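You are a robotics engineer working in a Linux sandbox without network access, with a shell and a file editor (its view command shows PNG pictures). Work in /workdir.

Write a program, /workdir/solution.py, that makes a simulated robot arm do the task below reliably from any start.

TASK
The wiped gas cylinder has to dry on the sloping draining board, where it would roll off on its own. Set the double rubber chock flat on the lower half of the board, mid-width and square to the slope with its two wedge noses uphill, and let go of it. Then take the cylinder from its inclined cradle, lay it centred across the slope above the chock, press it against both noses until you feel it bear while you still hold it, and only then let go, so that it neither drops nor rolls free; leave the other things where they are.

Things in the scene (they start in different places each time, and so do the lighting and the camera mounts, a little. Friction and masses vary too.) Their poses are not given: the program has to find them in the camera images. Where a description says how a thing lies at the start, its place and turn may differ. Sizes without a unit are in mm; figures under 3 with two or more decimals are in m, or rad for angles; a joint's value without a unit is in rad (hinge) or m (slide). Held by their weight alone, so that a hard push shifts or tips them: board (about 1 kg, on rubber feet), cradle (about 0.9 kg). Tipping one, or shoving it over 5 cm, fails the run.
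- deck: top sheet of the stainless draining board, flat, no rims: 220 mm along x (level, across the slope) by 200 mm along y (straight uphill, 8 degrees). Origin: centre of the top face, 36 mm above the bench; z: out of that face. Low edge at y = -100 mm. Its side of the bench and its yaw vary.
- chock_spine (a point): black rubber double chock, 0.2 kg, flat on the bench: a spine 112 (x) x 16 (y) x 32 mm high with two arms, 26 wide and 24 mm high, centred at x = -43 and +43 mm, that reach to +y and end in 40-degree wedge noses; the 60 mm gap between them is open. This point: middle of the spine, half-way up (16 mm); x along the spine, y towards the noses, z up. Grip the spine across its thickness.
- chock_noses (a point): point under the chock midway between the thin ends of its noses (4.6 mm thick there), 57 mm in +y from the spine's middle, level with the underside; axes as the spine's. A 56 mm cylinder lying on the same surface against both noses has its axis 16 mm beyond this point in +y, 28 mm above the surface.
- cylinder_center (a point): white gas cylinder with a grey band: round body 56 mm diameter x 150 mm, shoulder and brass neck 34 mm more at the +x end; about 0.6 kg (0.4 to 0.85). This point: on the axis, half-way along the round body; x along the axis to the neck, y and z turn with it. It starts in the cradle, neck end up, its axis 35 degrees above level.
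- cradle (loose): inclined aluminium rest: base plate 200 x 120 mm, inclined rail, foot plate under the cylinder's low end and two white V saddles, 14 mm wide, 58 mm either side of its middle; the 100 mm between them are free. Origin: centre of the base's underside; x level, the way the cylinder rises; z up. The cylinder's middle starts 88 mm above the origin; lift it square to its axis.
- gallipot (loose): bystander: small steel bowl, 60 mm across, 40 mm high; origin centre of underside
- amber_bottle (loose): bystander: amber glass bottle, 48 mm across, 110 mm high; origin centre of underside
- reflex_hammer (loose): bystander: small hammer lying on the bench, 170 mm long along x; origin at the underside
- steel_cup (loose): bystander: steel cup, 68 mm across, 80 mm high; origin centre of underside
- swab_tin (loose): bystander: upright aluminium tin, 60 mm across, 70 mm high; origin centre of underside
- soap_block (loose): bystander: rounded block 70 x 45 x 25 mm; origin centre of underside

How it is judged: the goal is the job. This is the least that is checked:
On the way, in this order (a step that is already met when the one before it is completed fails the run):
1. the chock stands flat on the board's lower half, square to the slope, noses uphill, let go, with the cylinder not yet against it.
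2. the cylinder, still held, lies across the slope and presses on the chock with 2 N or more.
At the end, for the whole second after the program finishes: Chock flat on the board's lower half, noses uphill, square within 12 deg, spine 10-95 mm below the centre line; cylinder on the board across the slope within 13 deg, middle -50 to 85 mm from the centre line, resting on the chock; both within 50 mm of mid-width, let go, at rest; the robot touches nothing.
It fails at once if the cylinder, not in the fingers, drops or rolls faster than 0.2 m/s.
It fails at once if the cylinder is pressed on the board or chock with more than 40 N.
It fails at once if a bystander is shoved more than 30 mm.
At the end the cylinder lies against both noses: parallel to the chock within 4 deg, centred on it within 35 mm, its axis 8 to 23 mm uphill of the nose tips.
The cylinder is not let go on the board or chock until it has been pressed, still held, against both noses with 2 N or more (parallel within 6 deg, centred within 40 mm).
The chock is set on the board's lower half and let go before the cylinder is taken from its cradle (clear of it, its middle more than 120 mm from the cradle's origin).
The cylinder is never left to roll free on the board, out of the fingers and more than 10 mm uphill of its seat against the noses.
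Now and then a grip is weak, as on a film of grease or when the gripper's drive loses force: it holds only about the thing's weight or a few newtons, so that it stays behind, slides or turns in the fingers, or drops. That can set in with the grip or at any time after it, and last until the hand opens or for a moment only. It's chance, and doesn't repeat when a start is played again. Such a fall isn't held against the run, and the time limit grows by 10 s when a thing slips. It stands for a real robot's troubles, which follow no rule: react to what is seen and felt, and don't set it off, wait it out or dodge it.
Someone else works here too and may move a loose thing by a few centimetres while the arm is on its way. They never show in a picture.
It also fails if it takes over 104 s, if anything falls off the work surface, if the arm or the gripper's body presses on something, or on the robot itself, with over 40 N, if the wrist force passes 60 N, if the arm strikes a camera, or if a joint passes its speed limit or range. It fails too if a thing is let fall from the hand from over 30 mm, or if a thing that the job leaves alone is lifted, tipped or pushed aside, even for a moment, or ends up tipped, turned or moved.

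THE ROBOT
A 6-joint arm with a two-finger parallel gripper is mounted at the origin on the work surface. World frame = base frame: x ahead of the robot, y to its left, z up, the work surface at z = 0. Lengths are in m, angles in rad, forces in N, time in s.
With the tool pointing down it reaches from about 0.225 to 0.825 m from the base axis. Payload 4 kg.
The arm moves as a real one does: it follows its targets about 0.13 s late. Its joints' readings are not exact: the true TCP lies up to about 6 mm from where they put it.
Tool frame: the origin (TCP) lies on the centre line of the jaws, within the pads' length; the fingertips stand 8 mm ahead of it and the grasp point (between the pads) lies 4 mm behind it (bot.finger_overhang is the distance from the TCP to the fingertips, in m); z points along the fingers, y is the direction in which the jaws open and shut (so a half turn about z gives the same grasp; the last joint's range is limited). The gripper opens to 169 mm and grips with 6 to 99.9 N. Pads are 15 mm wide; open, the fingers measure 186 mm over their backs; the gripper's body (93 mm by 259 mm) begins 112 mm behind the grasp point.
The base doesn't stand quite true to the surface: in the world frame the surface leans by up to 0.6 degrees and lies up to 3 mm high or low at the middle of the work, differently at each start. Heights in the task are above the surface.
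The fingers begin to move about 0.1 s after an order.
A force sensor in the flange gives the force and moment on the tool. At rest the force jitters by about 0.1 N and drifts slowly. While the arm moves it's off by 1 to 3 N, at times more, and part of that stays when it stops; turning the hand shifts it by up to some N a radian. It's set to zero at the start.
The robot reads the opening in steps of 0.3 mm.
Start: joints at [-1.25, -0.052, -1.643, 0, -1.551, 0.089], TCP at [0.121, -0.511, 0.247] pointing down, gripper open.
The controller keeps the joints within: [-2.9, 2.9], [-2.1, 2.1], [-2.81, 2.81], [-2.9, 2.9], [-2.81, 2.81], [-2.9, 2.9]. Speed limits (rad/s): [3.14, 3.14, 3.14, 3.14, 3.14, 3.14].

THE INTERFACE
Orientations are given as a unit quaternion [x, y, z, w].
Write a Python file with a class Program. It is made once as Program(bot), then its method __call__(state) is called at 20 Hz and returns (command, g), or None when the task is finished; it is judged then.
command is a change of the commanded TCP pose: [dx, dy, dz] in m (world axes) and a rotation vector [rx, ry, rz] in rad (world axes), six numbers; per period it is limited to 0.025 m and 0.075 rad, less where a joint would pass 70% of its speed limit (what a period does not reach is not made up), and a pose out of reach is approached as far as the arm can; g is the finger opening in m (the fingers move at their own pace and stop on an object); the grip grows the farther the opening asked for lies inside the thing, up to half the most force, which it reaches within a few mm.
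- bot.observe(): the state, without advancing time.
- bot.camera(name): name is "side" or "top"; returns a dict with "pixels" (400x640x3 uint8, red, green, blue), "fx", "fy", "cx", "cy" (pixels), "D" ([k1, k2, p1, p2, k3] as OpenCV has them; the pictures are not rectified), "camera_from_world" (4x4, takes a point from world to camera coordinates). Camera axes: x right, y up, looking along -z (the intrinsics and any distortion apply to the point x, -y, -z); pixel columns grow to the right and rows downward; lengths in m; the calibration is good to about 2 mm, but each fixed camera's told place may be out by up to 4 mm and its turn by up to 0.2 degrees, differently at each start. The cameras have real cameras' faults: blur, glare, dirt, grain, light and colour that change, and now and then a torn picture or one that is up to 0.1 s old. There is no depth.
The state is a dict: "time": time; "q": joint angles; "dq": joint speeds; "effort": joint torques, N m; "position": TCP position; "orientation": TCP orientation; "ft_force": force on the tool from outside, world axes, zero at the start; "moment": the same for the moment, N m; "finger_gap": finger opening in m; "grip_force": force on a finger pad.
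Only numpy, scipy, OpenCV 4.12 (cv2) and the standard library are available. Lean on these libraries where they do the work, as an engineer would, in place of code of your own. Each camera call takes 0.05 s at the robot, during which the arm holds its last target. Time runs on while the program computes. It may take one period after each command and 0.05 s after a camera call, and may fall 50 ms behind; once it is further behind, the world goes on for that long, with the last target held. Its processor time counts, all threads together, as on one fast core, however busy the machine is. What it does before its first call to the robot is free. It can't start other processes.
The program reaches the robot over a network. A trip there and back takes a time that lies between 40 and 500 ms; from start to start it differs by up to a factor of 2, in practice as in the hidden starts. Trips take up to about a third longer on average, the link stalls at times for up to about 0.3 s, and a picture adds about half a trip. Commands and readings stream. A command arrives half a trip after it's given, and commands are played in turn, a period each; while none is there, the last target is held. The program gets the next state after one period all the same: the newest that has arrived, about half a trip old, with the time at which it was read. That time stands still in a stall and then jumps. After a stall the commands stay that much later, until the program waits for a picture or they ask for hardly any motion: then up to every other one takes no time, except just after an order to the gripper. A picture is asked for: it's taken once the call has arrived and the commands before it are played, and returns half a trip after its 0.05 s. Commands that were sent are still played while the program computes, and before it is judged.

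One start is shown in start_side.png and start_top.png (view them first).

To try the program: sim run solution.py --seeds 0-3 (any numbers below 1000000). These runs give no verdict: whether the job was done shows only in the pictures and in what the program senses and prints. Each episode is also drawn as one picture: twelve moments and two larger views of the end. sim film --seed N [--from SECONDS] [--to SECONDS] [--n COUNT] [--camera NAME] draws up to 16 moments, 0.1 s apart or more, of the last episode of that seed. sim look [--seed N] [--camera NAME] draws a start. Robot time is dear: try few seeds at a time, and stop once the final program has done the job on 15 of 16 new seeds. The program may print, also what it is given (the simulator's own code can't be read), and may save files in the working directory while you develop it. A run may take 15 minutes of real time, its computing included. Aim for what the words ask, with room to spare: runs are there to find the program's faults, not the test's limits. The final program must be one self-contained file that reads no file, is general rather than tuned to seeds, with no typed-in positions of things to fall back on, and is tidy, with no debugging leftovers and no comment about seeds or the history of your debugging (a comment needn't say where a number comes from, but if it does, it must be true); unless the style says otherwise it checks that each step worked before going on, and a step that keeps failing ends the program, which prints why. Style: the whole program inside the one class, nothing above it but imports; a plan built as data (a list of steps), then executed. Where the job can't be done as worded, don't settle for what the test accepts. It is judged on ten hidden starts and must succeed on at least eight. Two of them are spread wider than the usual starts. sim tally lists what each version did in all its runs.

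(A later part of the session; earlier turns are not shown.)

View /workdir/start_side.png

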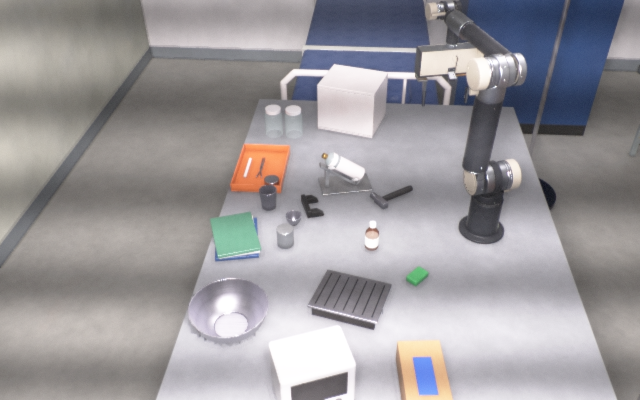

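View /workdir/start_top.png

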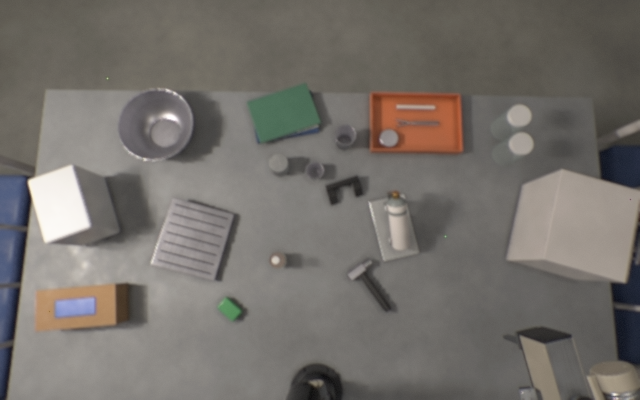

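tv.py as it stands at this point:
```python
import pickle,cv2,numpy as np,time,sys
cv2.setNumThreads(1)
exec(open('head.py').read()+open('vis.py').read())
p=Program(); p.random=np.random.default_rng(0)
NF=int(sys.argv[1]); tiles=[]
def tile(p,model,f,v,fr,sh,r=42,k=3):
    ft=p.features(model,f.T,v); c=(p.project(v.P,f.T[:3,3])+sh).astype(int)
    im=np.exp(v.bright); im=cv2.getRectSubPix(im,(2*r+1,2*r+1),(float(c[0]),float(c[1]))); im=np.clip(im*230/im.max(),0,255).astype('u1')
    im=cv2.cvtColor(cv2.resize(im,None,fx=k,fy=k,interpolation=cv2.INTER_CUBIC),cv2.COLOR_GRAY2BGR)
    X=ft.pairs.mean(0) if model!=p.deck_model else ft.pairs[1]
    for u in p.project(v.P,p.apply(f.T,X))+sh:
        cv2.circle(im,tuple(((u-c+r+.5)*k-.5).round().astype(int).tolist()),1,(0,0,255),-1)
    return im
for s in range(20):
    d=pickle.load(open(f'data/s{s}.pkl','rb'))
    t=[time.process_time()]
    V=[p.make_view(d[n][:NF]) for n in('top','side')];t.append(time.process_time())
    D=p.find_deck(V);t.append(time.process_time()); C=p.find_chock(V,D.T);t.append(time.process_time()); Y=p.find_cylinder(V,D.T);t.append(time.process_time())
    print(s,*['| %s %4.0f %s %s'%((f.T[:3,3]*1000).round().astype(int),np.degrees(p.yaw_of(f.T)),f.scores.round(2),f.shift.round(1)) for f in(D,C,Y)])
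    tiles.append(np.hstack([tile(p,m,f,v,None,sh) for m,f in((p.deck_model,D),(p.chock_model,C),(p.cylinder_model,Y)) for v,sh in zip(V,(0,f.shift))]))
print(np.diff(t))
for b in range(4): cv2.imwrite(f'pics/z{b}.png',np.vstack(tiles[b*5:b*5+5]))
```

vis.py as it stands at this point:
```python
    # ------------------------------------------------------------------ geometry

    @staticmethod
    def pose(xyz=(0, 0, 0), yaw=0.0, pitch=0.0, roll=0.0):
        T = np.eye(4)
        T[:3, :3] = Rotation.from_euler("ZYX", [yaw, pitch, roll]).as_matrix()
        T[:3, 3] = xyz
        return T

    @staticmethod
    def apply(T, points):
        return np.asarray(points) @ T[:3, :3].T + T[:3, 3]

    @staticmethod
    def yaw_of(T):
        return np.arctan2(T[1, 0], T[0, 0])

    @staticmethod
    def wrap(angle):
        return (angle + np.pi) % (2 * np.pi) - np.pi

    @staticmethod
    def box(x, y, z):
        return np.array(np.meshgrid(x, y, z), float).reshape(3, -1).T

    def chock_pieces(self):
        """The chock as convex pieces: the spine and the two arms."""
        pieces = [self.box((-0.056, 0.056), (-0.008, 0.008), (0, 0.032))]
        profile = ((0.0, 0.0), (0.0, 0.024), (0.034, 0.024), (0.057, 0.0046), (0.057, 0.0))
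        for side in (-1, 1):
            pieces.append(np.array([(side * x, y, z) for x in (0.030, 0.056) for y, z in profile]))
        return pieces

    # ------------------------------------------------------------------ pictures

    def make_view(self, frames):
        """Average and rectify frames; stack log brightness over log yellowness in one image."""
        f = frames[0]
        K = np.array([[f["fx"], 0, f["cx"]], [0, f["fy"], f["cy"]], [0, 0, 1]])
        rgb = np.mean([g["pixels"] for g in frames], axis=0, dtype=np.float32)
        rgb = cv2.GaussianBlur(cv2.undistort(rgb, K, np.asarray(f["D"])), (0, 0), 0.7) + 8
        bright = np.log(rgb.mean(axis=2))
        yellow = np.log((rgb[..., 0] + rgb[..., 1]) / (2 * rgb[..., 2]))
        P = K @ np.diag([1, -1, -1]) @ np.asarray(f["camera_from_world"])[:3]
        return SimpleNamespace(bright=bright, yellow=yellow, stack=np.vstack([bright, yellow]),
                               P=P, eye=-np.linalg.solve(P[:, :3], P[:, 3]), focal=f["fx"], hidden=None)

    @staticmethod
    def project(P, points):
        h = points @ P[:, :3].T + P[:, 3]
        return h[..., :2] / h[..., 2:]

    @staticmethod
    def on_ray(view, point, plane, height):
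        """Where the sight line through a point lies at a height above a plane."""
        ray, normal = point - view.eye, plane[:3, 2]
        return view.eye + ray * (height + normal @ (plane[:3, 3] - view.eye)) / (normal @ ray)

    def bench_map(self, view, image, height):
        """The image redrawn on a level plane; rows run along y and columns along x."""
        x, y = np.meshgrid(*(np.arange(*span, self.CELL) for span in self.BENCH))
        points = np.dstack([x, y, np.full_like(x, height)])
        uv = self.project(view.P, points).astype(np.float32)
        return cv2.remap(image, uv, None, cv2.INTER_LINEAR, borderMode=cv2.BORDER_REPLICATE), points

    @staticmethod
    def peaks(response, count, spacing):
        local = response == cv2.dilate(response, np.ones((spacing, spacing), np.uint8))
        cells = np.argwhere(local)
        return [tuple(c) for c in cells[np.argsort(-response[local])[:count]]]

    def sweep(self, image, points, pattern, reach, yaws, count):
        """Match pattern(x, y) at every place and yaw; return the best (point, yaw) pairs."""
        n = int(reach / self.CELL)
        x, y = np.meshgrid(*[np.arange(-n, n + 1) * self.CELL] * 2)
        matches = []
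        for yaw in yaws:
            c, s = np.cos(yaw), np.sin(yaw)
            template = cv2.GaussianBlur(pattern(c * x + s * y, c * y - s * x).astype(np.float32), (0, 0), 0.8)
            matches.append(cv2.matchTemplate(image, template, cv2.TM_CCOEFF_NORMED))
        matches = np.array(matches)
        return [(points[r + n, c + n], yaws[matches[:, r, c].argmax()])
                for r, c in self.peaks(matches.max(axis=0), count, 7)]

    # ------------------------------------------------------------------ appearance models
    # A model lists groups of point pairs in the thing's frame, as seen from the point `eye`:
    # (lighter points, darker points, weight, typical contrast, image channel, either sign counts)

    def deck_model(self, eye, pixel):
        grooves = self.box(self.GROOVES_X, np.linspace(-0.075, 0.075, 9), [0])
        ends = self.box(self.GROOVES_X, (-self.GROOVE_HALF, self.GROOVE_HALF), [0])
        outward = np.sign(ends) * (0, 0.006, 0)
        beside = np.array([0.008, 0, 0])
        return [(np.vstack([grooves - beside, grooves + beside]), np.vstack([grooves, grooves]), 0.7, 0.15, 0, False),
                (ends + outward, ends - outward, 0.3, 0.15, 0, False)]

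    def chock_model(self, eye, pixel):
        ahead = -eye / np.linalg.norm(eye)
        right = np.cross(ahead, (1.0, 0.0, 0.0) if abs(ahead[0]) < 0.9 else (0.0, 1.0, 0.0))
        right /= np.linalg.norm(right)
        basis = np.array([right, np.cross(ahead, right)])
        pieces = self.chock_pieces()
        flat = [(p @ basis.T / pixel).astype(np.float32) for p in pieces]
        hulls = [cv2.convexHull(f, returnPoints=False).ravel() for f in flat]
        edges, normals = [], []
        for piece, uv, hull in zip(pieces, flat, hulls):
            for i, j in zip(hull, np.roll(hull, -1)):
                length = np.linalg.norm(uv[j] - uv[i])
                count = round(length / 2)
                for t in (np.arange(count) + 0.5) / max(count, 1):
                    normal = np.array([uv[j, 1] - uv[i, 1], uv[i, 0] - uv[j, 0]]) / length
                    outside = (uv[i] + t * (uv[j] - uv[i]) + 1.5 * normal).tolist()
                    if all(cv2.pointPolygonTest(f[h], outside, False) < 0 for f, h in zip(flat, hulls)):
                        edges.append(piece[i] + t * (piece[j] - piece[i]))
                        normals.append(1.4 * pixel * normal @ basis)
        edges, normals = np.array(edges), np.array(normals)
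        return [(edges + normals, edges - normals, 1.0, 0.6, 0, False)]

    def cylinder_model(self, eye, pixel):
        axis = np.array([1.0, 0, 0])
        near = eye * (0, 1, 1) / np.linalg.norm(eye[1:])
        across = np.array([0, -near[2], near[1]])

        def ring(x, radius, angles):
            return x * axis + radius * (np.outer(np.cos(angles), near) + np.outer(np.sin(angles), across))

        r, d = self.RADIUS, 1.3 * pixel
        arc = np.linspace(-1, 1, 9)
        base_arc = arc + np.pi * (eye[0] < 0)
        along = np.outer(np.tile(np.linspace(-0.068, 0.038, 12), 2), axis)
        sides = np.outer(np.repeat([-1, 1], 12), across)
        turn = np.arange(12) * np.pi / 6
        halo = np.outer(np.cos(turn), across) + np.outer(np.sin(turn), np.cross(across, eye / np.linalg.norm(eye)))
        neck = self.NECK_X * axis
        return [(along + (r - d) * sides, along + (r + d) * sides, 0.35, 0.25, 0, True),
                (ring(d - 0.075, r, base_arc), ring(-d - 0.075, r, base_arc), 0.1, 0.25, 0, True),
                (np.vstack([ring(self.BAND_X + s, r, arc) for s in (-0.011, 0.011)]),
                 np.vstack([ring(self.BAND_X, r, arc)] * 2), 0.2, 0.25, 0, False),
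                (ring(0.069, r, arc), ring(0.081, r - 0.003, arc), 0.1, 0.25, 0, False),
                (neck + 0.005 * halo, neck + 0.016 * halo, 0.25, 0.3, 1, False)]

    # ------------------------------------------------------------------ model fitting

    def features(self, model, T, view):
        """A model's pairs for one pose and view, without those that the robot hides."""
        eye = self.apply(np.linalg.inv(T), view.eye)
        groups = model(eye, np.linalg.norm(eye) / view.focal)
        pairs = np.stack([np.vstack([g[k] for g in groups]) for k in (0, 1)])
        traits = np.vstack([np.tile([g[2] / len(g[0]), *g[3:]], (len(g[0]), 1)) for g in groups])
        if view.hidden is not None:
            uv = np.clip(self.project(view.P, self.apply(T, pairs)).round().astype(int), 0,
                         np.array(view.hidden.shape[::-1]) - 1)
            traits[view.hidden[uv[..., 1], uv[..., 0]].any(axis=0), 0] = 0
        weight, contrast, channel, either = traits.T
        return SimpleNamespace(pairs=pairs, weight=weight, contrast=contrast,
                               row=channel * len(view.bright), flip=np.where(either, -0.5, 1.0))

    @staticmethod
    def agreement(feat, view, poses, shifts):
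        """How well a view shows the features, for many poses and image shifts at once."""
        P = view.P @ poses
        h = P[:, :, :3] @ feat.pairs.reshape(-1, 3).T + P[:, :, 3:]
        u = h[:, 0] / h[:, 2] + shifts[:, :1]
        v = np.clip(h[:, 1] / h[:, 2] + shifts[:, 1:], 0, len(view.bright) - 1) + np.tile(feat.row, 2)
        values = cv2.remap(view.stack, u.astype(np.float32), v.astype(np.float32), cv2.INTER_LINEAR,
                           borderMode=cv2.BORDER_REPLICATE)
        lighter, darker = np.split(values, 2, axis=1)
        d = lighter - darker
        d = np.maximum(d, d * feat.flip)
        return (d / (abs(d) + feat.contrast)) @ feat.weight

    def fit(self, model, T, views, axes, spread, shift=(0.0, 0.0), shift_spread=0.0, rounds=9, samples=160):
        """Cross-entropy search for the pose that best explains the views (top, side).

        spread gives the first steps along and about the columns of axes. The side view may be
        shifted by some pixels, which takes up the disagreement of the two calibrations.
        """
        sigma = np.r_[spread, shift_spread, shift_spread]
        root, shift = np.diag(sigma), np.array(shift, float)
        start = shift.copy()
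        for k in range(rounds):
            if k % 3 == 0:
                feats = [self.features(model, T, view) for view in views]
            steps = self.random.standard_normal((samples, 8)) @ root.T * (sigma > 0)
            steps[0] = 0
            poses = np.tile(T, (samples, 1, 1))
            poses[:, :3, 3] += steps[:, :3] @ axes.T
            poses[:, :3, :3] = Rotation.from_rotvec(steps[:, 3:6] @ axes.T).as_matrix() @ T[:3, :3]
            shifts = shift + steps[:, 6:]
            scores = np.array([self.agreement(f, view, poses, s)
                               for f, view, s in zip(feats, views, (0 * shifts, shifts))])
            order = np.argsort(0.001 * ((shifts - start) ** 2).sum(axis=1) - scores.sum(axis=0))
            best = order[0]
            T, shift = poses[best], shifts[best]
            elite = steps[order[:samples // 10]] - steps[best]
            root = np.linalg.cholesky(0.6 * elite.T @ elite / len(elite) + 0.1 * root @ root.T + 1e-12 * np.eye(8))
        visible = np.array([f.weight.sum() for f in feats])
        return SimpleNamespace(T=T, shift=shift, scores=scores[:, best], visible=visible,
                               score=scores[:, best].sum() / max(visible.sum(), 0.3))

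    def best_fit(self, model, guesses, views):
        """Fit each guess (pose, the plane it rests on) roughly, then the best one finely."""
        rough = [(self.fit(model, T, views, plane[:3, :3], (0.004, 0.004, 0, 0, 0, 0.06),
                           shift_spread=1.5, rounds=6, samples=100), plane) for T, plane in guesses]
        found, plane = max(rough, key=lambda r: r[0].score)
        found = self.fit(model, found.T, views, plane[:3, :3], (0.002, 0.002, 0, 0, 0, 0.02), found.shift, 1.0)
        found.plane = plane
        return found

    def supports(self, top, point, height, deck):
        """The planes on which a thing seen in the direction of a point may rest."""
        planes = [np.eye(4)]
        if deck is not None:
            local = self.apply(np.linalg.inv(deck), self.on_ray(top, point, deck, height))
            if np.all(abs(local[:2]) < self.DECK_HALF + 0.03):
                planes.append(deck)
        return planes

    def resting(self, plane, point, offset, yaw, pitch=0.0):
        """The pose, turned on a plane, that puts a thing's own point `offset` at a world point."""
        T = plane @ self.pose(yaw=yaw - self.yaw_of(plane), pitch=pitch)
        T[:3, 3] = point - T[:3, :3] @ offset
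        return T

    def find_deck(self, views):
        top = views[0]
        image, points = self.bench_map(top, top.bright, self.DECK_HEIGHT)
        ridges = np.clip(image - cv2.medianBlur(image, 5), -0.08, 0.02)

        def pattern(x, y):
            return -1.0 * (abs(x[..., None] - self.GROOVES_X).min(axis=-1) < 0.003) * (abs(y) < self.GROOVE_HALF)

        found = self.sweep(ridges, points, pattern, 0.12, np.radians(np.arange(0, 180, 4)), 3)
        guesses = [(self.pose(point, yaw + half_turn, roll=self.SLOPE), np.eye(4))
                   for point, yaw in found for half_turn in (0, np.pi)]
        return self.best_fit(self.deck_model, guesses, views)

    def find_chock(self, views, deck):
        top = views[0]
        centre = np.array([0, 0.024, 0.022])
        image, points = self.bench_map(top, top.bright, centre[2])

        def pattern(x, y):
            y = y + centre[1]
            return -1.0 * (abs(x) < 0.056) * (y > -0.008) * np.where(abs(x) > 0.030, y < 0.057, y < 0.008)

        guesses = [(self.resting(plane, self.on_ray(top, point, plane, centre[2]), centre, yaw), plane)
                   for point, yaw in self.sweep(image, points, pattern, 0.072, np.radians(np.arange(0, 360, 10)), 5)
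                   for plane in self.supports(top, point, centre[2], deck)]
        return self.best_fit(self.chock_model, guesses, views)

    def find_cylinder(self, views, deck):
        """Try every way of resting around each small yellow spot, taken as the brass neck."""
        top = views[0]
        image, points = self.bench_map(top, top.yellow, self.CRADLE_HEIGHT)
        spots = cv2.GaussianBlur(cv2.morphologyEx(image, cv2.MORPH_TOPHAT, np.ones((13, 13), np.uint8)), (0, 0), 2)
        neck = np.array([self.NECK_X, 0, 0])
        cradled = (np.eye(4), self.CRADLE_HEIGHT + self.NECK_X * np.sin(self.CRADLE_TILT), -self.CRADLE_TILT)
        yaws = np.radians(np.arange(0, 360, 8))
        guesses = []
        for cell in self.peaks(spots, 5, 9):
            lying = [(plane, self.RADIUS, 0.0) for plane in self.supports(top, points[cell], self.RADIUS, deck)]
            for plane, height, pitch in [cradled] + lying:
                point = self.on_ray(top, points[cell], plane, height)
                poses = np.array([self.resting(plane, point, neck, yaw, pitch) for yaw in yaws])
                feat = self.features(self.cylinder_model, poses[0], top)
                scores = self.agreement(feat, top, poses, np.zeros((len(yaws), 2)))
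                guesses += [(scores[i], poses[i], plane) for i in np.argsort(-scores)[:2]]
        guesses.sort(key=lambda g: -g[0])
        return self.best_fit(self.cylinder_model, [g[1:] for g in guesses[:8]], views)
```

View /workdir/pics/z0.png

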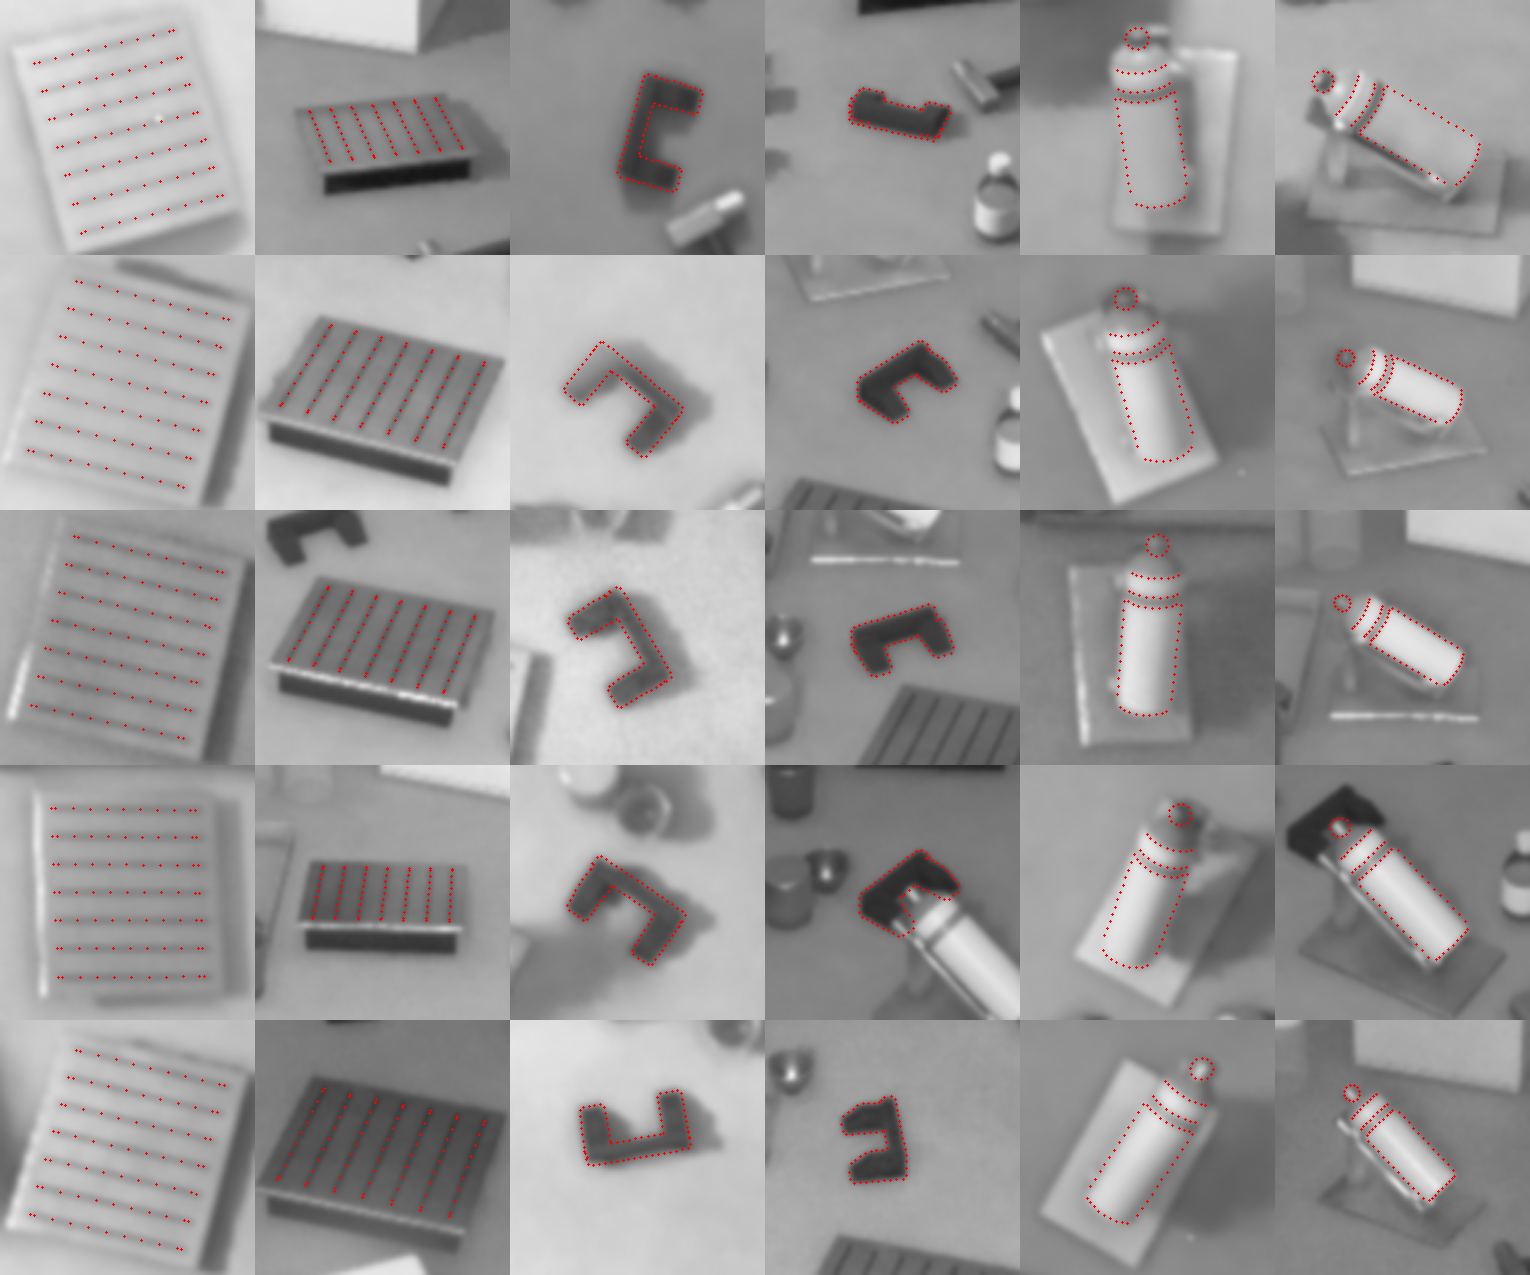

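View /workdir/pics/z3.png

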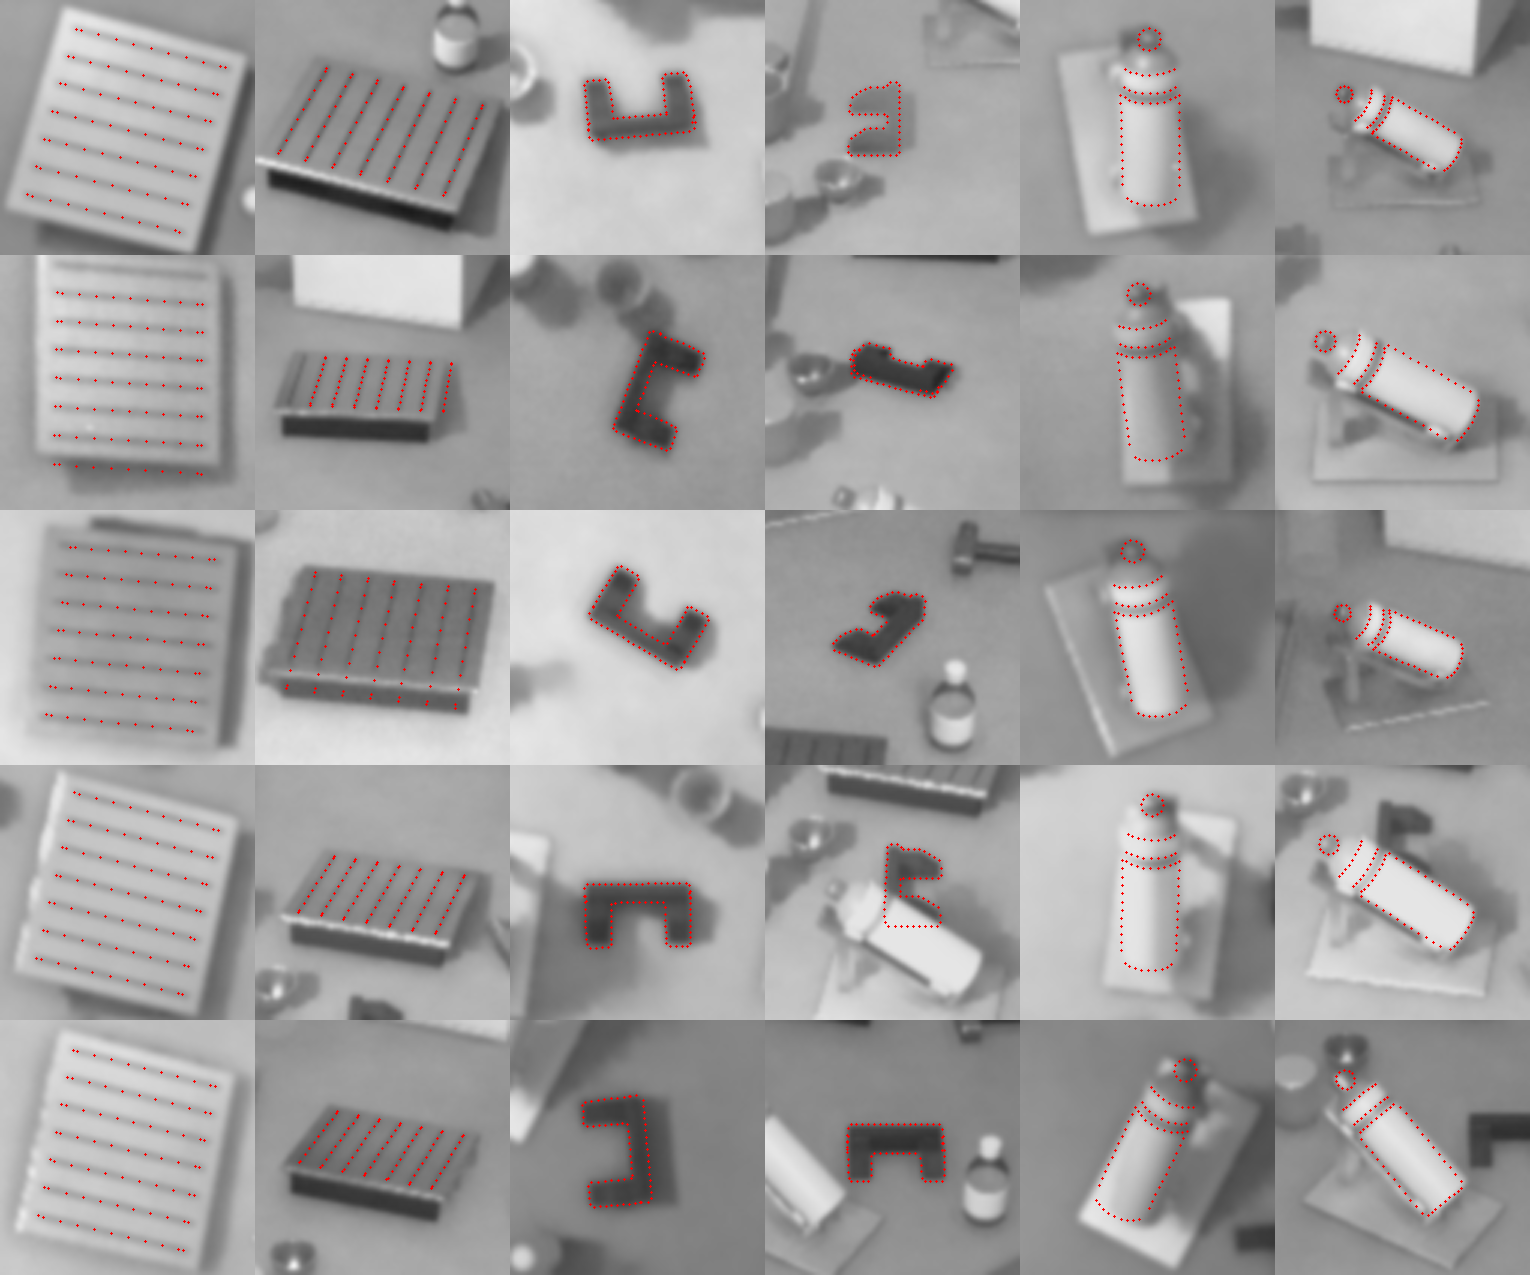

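```bash
cd /workdir; python3 - <<'E'
s=open('vis.py').read()
s=s.replace("image channel, either sign counts)","image channel, factor for reversed contrast)")
s=s.replace("0, False)","0, -1)").replace("1, False)","1, -1)").replace("0, True)","0, 0.5)")
s=s.replace("""0.7, 0.15, 0, -1),
""","""0.7, 0.15, 0, -1),
                (grooves - beside, grooves + beside, -0.5, 0.15, 0, 1),
""")
s=s.replace("weight, contrast, channel, either = traits.T","weight, contrast, channel, reverse = traits.T").replace("flip=np.where(either, -0.5, 1.0)","reverse=reverse")
s=s.replace("d = np.maximum(d, d * feat.flip)","d = np.maximum(d, -d * feat.reverse)")
s=s.replace("f.weight.sum() for f","f.weight.clip(0).sum() for f")
s=s.replace('''then the best one finely''','''then the best ones finely''')
s=s.replace('''        found, plane = max(rough, key=lambda r: r[0].score)
        found = self.fit(model, found.T, views, plane[:3, :3], (0.002, 0.002, 0, 0, 0, 0.02), found.shift, 1.0)
        found.plane = plane
        return found
''','''        rough.sort(key=lambda r: -r[0].score)
        fine = [(self.fit(model, f.T, views, plane[:3, :3], (0.002, 0.002, 0, 0, 0, 0.02), f.shift, 1.0), plane)
                for f, plane in rough[:3]]
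        found, found.plane = max(fine, key=lambda r: r[0].score)
        return found
''')
s=s.replace('''np.arange(0, 180, 4)), 3)
        guesses = [(self.pose(point, yaw + half_turn, roll=self.SLOPE), np.eye(4))
                   for point, yaw in found for half_turn in (0, np.pi)]''','''np.arange(0, 180, 3)), 2)
        guesses = [(self.pose(point, yaw + half_turn, roll=self.SLOPE) @ self.pose((x, 0, 0)), np.eye(4))
                   for point, yaw in found for half_turn in (0, np.pi) for x in self.GROOVES_X[2:5]]''')
s=s.replace("self.peaks(spots, 5, 9)","self.peaks(spots, 12, 9)").replace("guesses[:8]","guesses[:12]")
open('vis.py','w').write(s)
E
OMP_NUM_THREADS=1 python3 tv.py 1
cat > mot0.py <<'E'
    def __init__(self, bot):
        self.bot=bot; self.random=np.random.default_rng(0); self.cmd=None; self.g=0.169
        self.run=self.main()
    def __call__(self,state):
        self.state=state
        if self.cmd is None: self.cmd=self.tool()
        return next(self.run,None)
    def tool(self):
        T=np.eye(4); T[:3,:3]=Rotation.from_quat(self.state['orientation']).as_matrix(); T[:3,3]=self.state['position']; return T
    def send(self,T):
        d=np.r_[T[:3,3]-self.cmd[:3,3],Rotation.from_matrix(T[:3,:3]@self.cmd[:3,:3].T).as_rotvec()]
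        self.cmd=T.copy(); return d,self.g
    def wait(self,t):
        for _ in range(round(t*20)): yield self.send(self.cmd)
    def twist(self,T):
        return self.wrap(self.yaw_of(T)-np.arctan2(T[1,3],T[0,3]))
    def move(self,goal,v=.25,w=.9):
        ends=(self.cmd,goal)
        yaws=[np.arctan2(T[1,3],T[0,3])+self.twist(T) for T in ends]
        tilts=[Rotation.from_euler('z',-y)*Rotation.from_matrix(T[:3,:3]) for y,T in zip(yaws,ends)]
        lean=(tilts[1]*tilts[0].inv()).as_rotvec(); a,b=ends[0][:3,3],goal[:3,3]
        n=int(np.ceil(20*(0.3+max(np.linalg.norm(b-a)/v,np.hypot(yaws[1]-yaws[0],np.linalg.norm(lean))/w))))
        for s in (1-np.cos(np.pi*np.arange(1,n+1)/n))/2:
            T=self.pose(a+s*(b-a),yaws[0]+s*(yaws[1]-yaws[0])); T[:3,:3]=T[:3,:3]@(Rotation.from_rotvec(s*lean)*tilts[0]).as_matrix()
            yield self.send(T)
    def look(self): return [self.make_view([self.bot.camera(n)]) for n in('top','side')]
    def creep(self,d,dist,lim,v=.004):
        f0=self.state['ft_force'].copy()
        for i in range(int(dist/v*20)):
            if -(self.state['ft_force']-f0)@d>lim: break
            T=self.cmd.copy(); T[:3,3]+=d*v/20; yield self.send(T)
        yield from self.wait(1.2)
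    def mark(self,s): print('%.2f'%self.state['time'],s,self.state['ft_force'].round(2),self.state['moment'].round(3),'gap %.4f grip %.1f'%(self.state['finger_gap'],self.state['grip_force']),((self.state['position']-self.cmd[:3,3])*1e3).round(2),self.state['q'].round(2))
    def main(self):
        P=self.pose; V=self.look(); D=self.find_deck(V).T; C=self.find_chock(V,D).T; Y=self.find_cylinder(V,D).T
        seat=D@P((0,-.055,0))
        G=min((P((0,0,.019),y,roll=np.pi) for y in(0,np.pi)),key=lambda G:max(abs(self.twist(C@G)),abs(self.twist(seat@G))))
        up=lambda T,h:P((0,0,h))@T
        back=lambda T,h:T@P((0,0,-h))
        self.g=.05
        yield from self.move(up(C@G,.2)); yield from self.move(up(C@G,.06)); yield from self.wait(.7); self.mark('hover'); self.look()
        yield from self.move(C@G,.05); yield from self.wait(.7); self.mark('down')
        self.g=0; yield from self.wait(1.2); self.mark('closed')
        yield from self.move(up(C@G,.14),.1); yield from self.wait(.7); self.mark('lifted'); self.look()
        yield from self.move(back(seat@G,.11)); yield from self.move(back(seat@G,.012),.1); yield from self.wait(.7); self.mark('over'); self.look()
        yield from self.creep(-D[:3,2],.03,4); self.mark('touch'); S=self.cmd@np.linalg.inv(G); print(np.linalg.inv(seat)@S[:,3])
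        self.g=.05; yield from self.wait(.8); self.mark('open')
        yield from self.move(back(self.cmd,.2))
        H=P((0,0,-.004),roll=np.pi); self.g=.1
        yield from self.move(back(Y@H,.16)); yield from self.wait(.5); V=self.look(); print(np.linalg.inv(S)@self.find_chock(V,D).T[:,3])
        yield from self.move(back(Y@H,.07)); yield from self.wait(.5); self.look(); self.mark('hover')
        yield from self.move(Y@H,.06); yield from self.wait(.7); self.mark('down')
        self.g=0; yield from self.wait(1.5); self.mark('closed')
        yield from self.move(back(Y@H,.08),.07); yield from self.wait(.7); self.mark('lifted'); self.look()
        L=S@P((0,.073+.012,.028))@H
        yield from self.move(back(L,.11)); yield from self.wait(.7); self.mark('above'); self.look()
        yield from self.move(back(L,.012),.1); yield from self.wait(.7); self.mark('over')
        yield from self.creep(-D[:3,2],.03,4); self.mark('touch'); print(np.linalg.inv(L)@self.cmd[:,3])
        yield from self.move(back(self.cmd,.002));yield from self.wait(.7); self.mark('backed')
        yield from self.creep(-D[:3,1],.024,6); self.mark('pushed'); print(np.linalg.inv(L)@self.cmd[:,3]);self.look()
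        self.g=.08; yield from self.wait(1.); self.mark('open')
        yield from self.move(back(self.cmd,.15)); yield from self.wait(.5); self.look()
E
cat > wrap.py <<'E'

import pickle as _pk, time as _t
_Base=Program
class _Bot:
    def __init__(s,b,log): s.b=b; s.log=log; s.finger_overhang=b.finger_overhang
    def observe(s): return s.b.observe()
    def camera(s,n):
        f=s.b.camera(n); s.log['pics'].append((n,s.b.observe(),f)); return f
class Program(_Base):
    def __init__(s,bot):
        s._log={'pics':[],'st':[]}; s._f='/workdir/logs/l%d.pkl'%_t.time_ns(); s._n=0
        _Base.__init__(s,_Bot(bot,s._log))
    def __call__(s,st):
        r=_Base.__call__(s,st)
        s._log['st'].append((dict(st),s.cmd.copy(),None if r is None else r[1]))
        if r is None or len(s._log['st'])%10==0:
            with open(s._f,'ab') as f: _pk.dump(s._log,f)
            s._log['st']=[]; s._log['pics']=[]
        return r
E
cat > go.sh <<'E'
#!/bin/bash
# go.sh program seeds...
cat $1 wrap.py > dev.py; shift
for s in "$@"; do sim run dev.py --seeds $s; mv logs/l*.pkl logs/s$s.pkl; done
E
chmod +x go.sh; mkdir -p logs; cat head.py mot0.py vis.py > v0.py; time ./go.sh v0.py 0 1
```

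```text
0 | [ 449 -346   36]   13 [0.34 0.31] [ 0.  -1.2] | [469  -4   0]  163 [0.35 0.5 ] [-0.6 -0.8] | [556 405  88]   -3 [0.38 0.47] [-0.5 -1.1]
1 | [514 299  36]  -14 [0.36 0.51] [ 2.9 -0.7] | [501 -37   0]   50 [0.27 0.52] [1.8 1. ] | [ 552 -281   88]   23 [0.39 0.51] [2. 1.]
2 | [486 176  36]  -12 [0.44 0.51] [-1.5  0.9] | [594 -60   0]   31 [0.37 0.48] [-1.8  1.9] | [ 625 -276   88]    3 [0.48 0.59] [-1.7  1.7]
3 | [ 614 -300   36]    2 [0.43 0.4 ] [ 0.4 -1.1] | [626  44   0]   56 [0.36 0.46] [0.2 0. ] | [511 258  88]  -28 [0.39 0.59] [ 0.8 -1. ]
4 | [528 392  36]  -12 [0.4  0.48] [-0.4  0.2] | [562  98   0]  -79 [0.4  0.53] [-1.5  1.6] | [ 559 -323   88]  -28 [0.4  0.52] [-1.5  0.5]
5 | [ 533 -347   36]   -6 [0.42 0.37] [-1.   0.7] | [529 108   0]  -94 [0.31 0.48] [-0.9  1.2] | [545 374  88]  -10 [0.33 0.49] [ 0.  -0.5]
6 | [507 352  36]   -4 [0.42 0.55] [-0.8 -1.2] | [523 143   0] -173 [0.4  0.51] [-0.5 -0.1] | [ 546 -286   88]  -12 [0.46 0.56] [ 0.2 -0.6]
7 | [ 528 -353   36]   -8 [0.42 0.38] [-1.2 -0. ] | [531  87   0]   89 [0.36 0.42] [-1.3  0.2] | [488 296  88]   -3 [0.4  0.51] [-1.2 -1.9]
8 | [456 337  36]    8 [0.44 0.54] [ 1.4 -1.4] | [521 161   0] -139 [0.41 0.47] [ 1.2 -0.6] | [ 562 -288   88]    7 [0.44 0.55] [ 1.2 -1.2]
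9 | [ 506 -189   36]    8 [0.41 0.42] [-0.1  2.3] | [642 -43   0]  136 [0.38 0.38] [-0.   3.2] | [496 152  88]   -8 [0.31 0.58] [0.3 2.9]
10 | [617 232  36]  -10 [0.4  0.35] [0.7 1.9] | [445  -1   0]  -43 [0.38 0.3 ] [-0.1  1.9] | [ 474 -366   88]   14 [0.47 0.49] [0.3 1.9]
11 | [582 242  36]  -14 [0.28 0.46] [-2.6  0.8] | [458  -5   0]  155 [0.33 0.49] [-2.8  1.1] | [ 495 -350   88]  -38 [0.36 0.51] [-1.7 -0.1]
12 | [ 606 -284   36]   -9 [0.43 0.4 ] [-1.6 -0.9] | [470 -76   0]   90 [0.42 0.52] [-1.5 -0.5] | [648 259  88]  -35 [0.37 0.51] [-0.7 -1. ]
13 | [ 598 -237   36]   -7 [0.42 0.44] [ 1.6 -0.1] | [499  62   0]   -0 [0.36 0.51] [ 1.7 -0.1] | [505 334  88]   -4 [0.31 0.5 ] [ 2.4 -1.1]
14 | [ 588 -284   36]   10 [0.37 0.41] [-1.4 -1.4] | [451 -55   0] -144 [0.37 0.51] [-1.6 -0.2] | [477 211  88]  -15 [0.36 0.6 ] [-1.6 -0.7]
15 | [489 351  36]  -13 [0.44 0.56] [ 1.1 -0.1] | [ 614 -118    0]  -84 [0.38 0.27] [0.5 1.4] | [ 495 -327   88]   10 [0.4  0.54] [1.2 1.4]
16 | [ 545 -416   36]   -4 [0.4  0.38] [-2.5 -1.5] | [578 -61   0]  158 [0.41 0.54] [-2.6 -0.7] | [526 319  88]   -3 [0.35 0.52] [-2.  -1.3]
17 | [548 294  36]  175 [0.36 0.38] [-2.5  0.8] | [428   0   0] -120 [0.4  0.49] [-1.7 -1.7] | [ 592 -284   88]   20 [0.5  0.54] [-1.5 -1.8]
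18 | [ 536 -167   36]  -12 [0.45 0.38] [-0.1  1.5] | [553  90   0]   92 [0.36 0.26] [-0.3  1.5] | [520 260  88]   -8 [0.33 0.54] [0.2 1.3]
19 | [ 568 -259   36]  -13 [0.4  0.35] [-1.3 -1.2] | [443  79   0]    6 [0.34 0.46] [-1.7 -0.4] | [569 221  88]  -33 [0.44 0.49] [-0.1 -2.7]
[0.01928258 0.23874215 0.15024715 0.10495448]
seed 0: ran (59.74 s, 0.72 s of it while the program computed)
  peaks (forces smoothed over 0.04 s; joint_speed as a share of its limit): {'wrist_N': 14.41, 'joint_speed': 0.52}
  printed:
    5.61 hover [-10.5  -13.06  -0.05] [-0.432  0.355  0.154] gap 0.0499 grip 0.0 [-1.09  0.04  0.54] [ 0.02 -0.04 -1.95 -0.   -1.23 -0.85]
    8.57 down [-10.81 -13.53   0.52] [-0.432  0.359  0.162] gap 0.0499 grip 0.0 [-1.31  0.2   0.27] [ 0.02  0.02 -2.   -0.   -1.11 -0.85]
    9.78 closed [-10.76 -13.61   0.52] [-0.441  0.38   0.159] gap 0.0159 grip 14.9 [-1.42  0.29  0.17] [ 0.02  0.02 -2.   -0.   -1.11 -0.84]
    12.17 lifted [ -9.87 -13.35  -1.23] [-0.447  0.319  0.151] gap 0.0005 grip 0.0 [-1.44  0.21  0.06] [ 0.02 -0.09 -1.84 -0.   -1.39 -0.85]
    16.52 over [-9.83 -3.07  0.88] [-0.3    0.358  0.104] gap 0.0005 grip 0.0 [-1.25  0.22  0.36] [ 0.46  0.04 -1.9   0.12 -1.12  0.66]
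    22.67 touch [-13.46  -5.27  11.43] [-0.454  1.265  0.223] gap 0.0005 grip 5.7 [-1.34 -0.05  1.89] [ 0.47  0.06 -1.91  0.12 -1.09  0.66]
    [-4.27435864e-15 -1.29063427e-15 -4.60000000e-03  1.00000000e+00]
    23.47 open [-10.44  -8.21   4.24] [-1.371  0.479  0.072] gap 0.0499 grip 2.4 [-0.11 -3.11  0.29] [ 0.46  0.06 -1.91  0.11 -1.09  0.66]
    [ 0.06711657 -0.27710008  0.01491983  1.        ]
    29.68 hover [-9.35 -8.02 -5.76] [-0.67   1.218  0.03 ] gap 0.1000 grip 0.0 [-1.26  0.21  0.79] [-0.81 -0.06 -1.91  0.63 -1.13 -1.44]
    32.80 down [-9.91 -8.92 -4.81] [-0.682  1.229  0.03 ] gap 0.1000 grip 0.0 [-1.37  0.17  0.23] [-0.73  0.04 -1.93  0.66 -0.99 -1.45]
    34.29 closed [-7.62 -9.54 -4.94] [-1.054  0.766 -0.281] gap 0.0551 grip 49.9 [-1.3  -0.49  0.27] [-0.74  0.04 -1.93  0.67 -0.99 -1.45]
    36.45 lifted [ -9.64  -7.96 -12.47] [-1.059  2.121  0.032] gap 0.0551 grip 50.0 [-1.44  0.27  0.17] [-0.82 -0.07 -1.91  0.63 -1.14 -1.44]
    40.68 above [-9.52 -3.08 -6.39] [-0.512  0.378  0.103] gap 0.0551 grip 50.0 [-1.55  0.33  0.17] [ 0.56  0.07 -1.66  0.1  -1.31  0.78]
    43.47 over [-9.32 -2.97 -6.46] [-0.518  0.38   0.099] gap 0.0551 grip 50.0 [-1.2   0.24  0.46] [ 0.58  0.15 -1.75  0.1  -1.14  0.78]
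    46.12 touch [-13.08  -6.21   7.56] [-0.734  0.961  0.169] gap 0.0551 grip 50.0 [-0.48  0.17  2.21] [ 0.58  0.16 -1.76  0.1  -1.13  0.78]
    [-1.44328993e-15  4.99600361e-16 -6.20000000e-03  1.00000000e+00]
    47.17 backed [-12.85  -5.95   7.32] [-0.695  0.906  0.158] gap 0.0551 grip 50.0 [-0.42  0.44  0.23] [ 0.58  0.16 -1.76  0.1  -1.13  0.78]
    54.35 pushed [-10.85  -2.93   0.93] [-0.33   0.488  0.131] gap 0.0551 grip 50.0 [-1.63  0.14  0.04] [ 0.55  0.12 -1.8   0.11 -1.12  0.75]
    [-4.77395901e-15  2.40000000e-02 -8.20000000e-03  1.00000000e+00]
    56.12 open [-9.85 -3.61 -0.37] [-0.416  0.399  0.111] gap 0.0800 grip 0.3 [-0.18 -1.46  0.05] [ 0.54  0.12 -1.8   0.11 -1.12  0.75]
seed 0 drawn, picture: /workdir/pics/film_21_0.png
1 run
seed 1: ran (61.34 s, 0.64 s of it while the program computed)
  peaks (forces smoothed over 0.04 s; joint_speed as a share of its limit): {'wrist_N': 11.65, 'joint_speed': 0.46}
  printed:
    5.58 hover [2.69 6.32 0.71] [ 0.046 -0.043  0.115] gap 0.0499 grip 0.0 [-1.22 -0.05  0.56] [ 0.09 -0.12 -2.02 -0.   -1.24  0.39]
    8.58 down [2.57 6.49 0.68] [ 0.046 -0.032  0.109] gap 0.0499 grip 0.0 [-1.47  0.21  0.29] [ 0.09 -0.06 -2.08 -0.   -1.12  0.39]
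    9.78 closed [2.41 5.91 2.52] [ 0.079 -0.042  0.109] gap 0.0153 grip 49.9 [-1.89 -0.02  0.19] [ 0.09 -0.06 -2.08 -0.   -1.12  0.39]
    12.18 lifted [ 2.62  5.52 -2.85] [ 0.091 -0.005  0.107] gap 0.0153 grip 49.9 [-1.61  0.2   0.07] [ 0.09 -0.17 -1.92 -0.   -1.4   0.39]
    18.23 over [-8.92  0.83 -2.03] [-0.334 -0.066  0.001] gap 0.0153 grip 49.9 [-1.46  0.06  0.35] [-0.7   0.35 -1.54  0.09 -1.36  2.2 ]
    23.21 touch [-8.85  1.22  8.77] [0.014 0.201 0.019] gap 0.0153 grip 49.9 [-1.38 -0.17  2.27] [-0.7   0.36 -1.55  0.09 -1.34  2.2 ]
    [-4.44089210e-16 -9.29811783e-16  2.00000000e-04  1.00000000e+00]
    24.02 open [-7.95  0.87 -0.31] [-0.232 -0.032  0.011] gap 0.0499 grip 0.0 [-1.51  0.19 -0.13] [-0.7   0.36 -1.56  0.09 -1.34  2.2 ]
    [-1.72687341e-02  9.99449735e-03 -2.00000000e-04  1.00000000e+00]
    31.47 hover [-1.58  7.55  3.03] [0.031 0.896 0.106] gap 0.1000 grip 0.0 [-1.24 -0.41  0.25] [ 1.02  0.01 -1.97 -0.66 -0.97  1.42]
    34.45 down [-1.77  7.62  3.02] [0.03  0.903 0.104] gap 0.1000 grip 0.0 [-1.62  0.1   0.15] [ 0.96  0.12 -1.97 -0.71 -0.84  1.45]
    35.95 closed [-1.35  8.4   1.6 ] [0.075 0.956 0.149] gap 0.0551 grip 49.9 [-0.73 -0.87  0.11] [ 0.95  0.12 -1.97 -0.71 -0.84  1.45]
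    38.10 lifted [-1.19  8.17 -5.31] [0.123 2.018 0.123] gap 0.0551 grip 49.9 [-1.54 -0.04 -0.01] [ 1.04 -0.01 -1.97 -0.66 -0.99  1.41]
    42.90 above [ 0.92  8.76 -7.57] [-0.435 -0.069  0.15 ] gap 0.0551 grip 49.9 [-1.43  0.27  0.25] [-0.62  0.14 -1.57  0.09 -1.53 -0.85]
    45.67 over [ 2.37  8.44 -6.42] [-0.431 -0.103  0.148] gap 0.0551 grip 49.9 [-1.48  0.03  0.36] [-0.61  0.18 -1.72  0.09 -1.35 -0.85]
    49.08 touch [1.32 7.68 8.29] [-0.067  0.206  0.163] gap 0.0551 grip 49.9 [-1.25 -0.32  2.19] [-0.61  0.18 -1.73  0.09 -1.33 -0.85]
    [-3.33066907e-16  7.63278329e-16 -3.20000000e-03  1.00000000e+00]
    50.13 backed [1.37 7.34 7.93] [-0.085  0.186  0.164] gap 0.0551 grip 49.9 [-1.31 -0.03  0.2 ] [-0.61  0.18 -1.73  0.09 -1.33 -0.85]
    55.88 pushed [ 0.45 13.77 10.96] [1.322 0.306 0.114] gap 0.0551 grip 49.9 [-0.51  5.13  0.86] [-0.62  0.21 -1.7   0.09 -1.34 -0.87]
    [-4.99600361e-16  1.82000000e-02 -5.20000000e-03  1.00000000e+00]
    57.68 open [2.43 9.58 1.14] [-0.16  -0.091  0.164] gap 0.0800 grip 0.0 [-1.84 -0.37 -0.14] [-0.63  0.22 -1.69  0.09 -1.34 -0.87]
seed 1 drawn, picture: /workdir/pics/film_22_1.png
1 run

real	2m18.957s
user	0m0.056s
sys	0m0.024s
```

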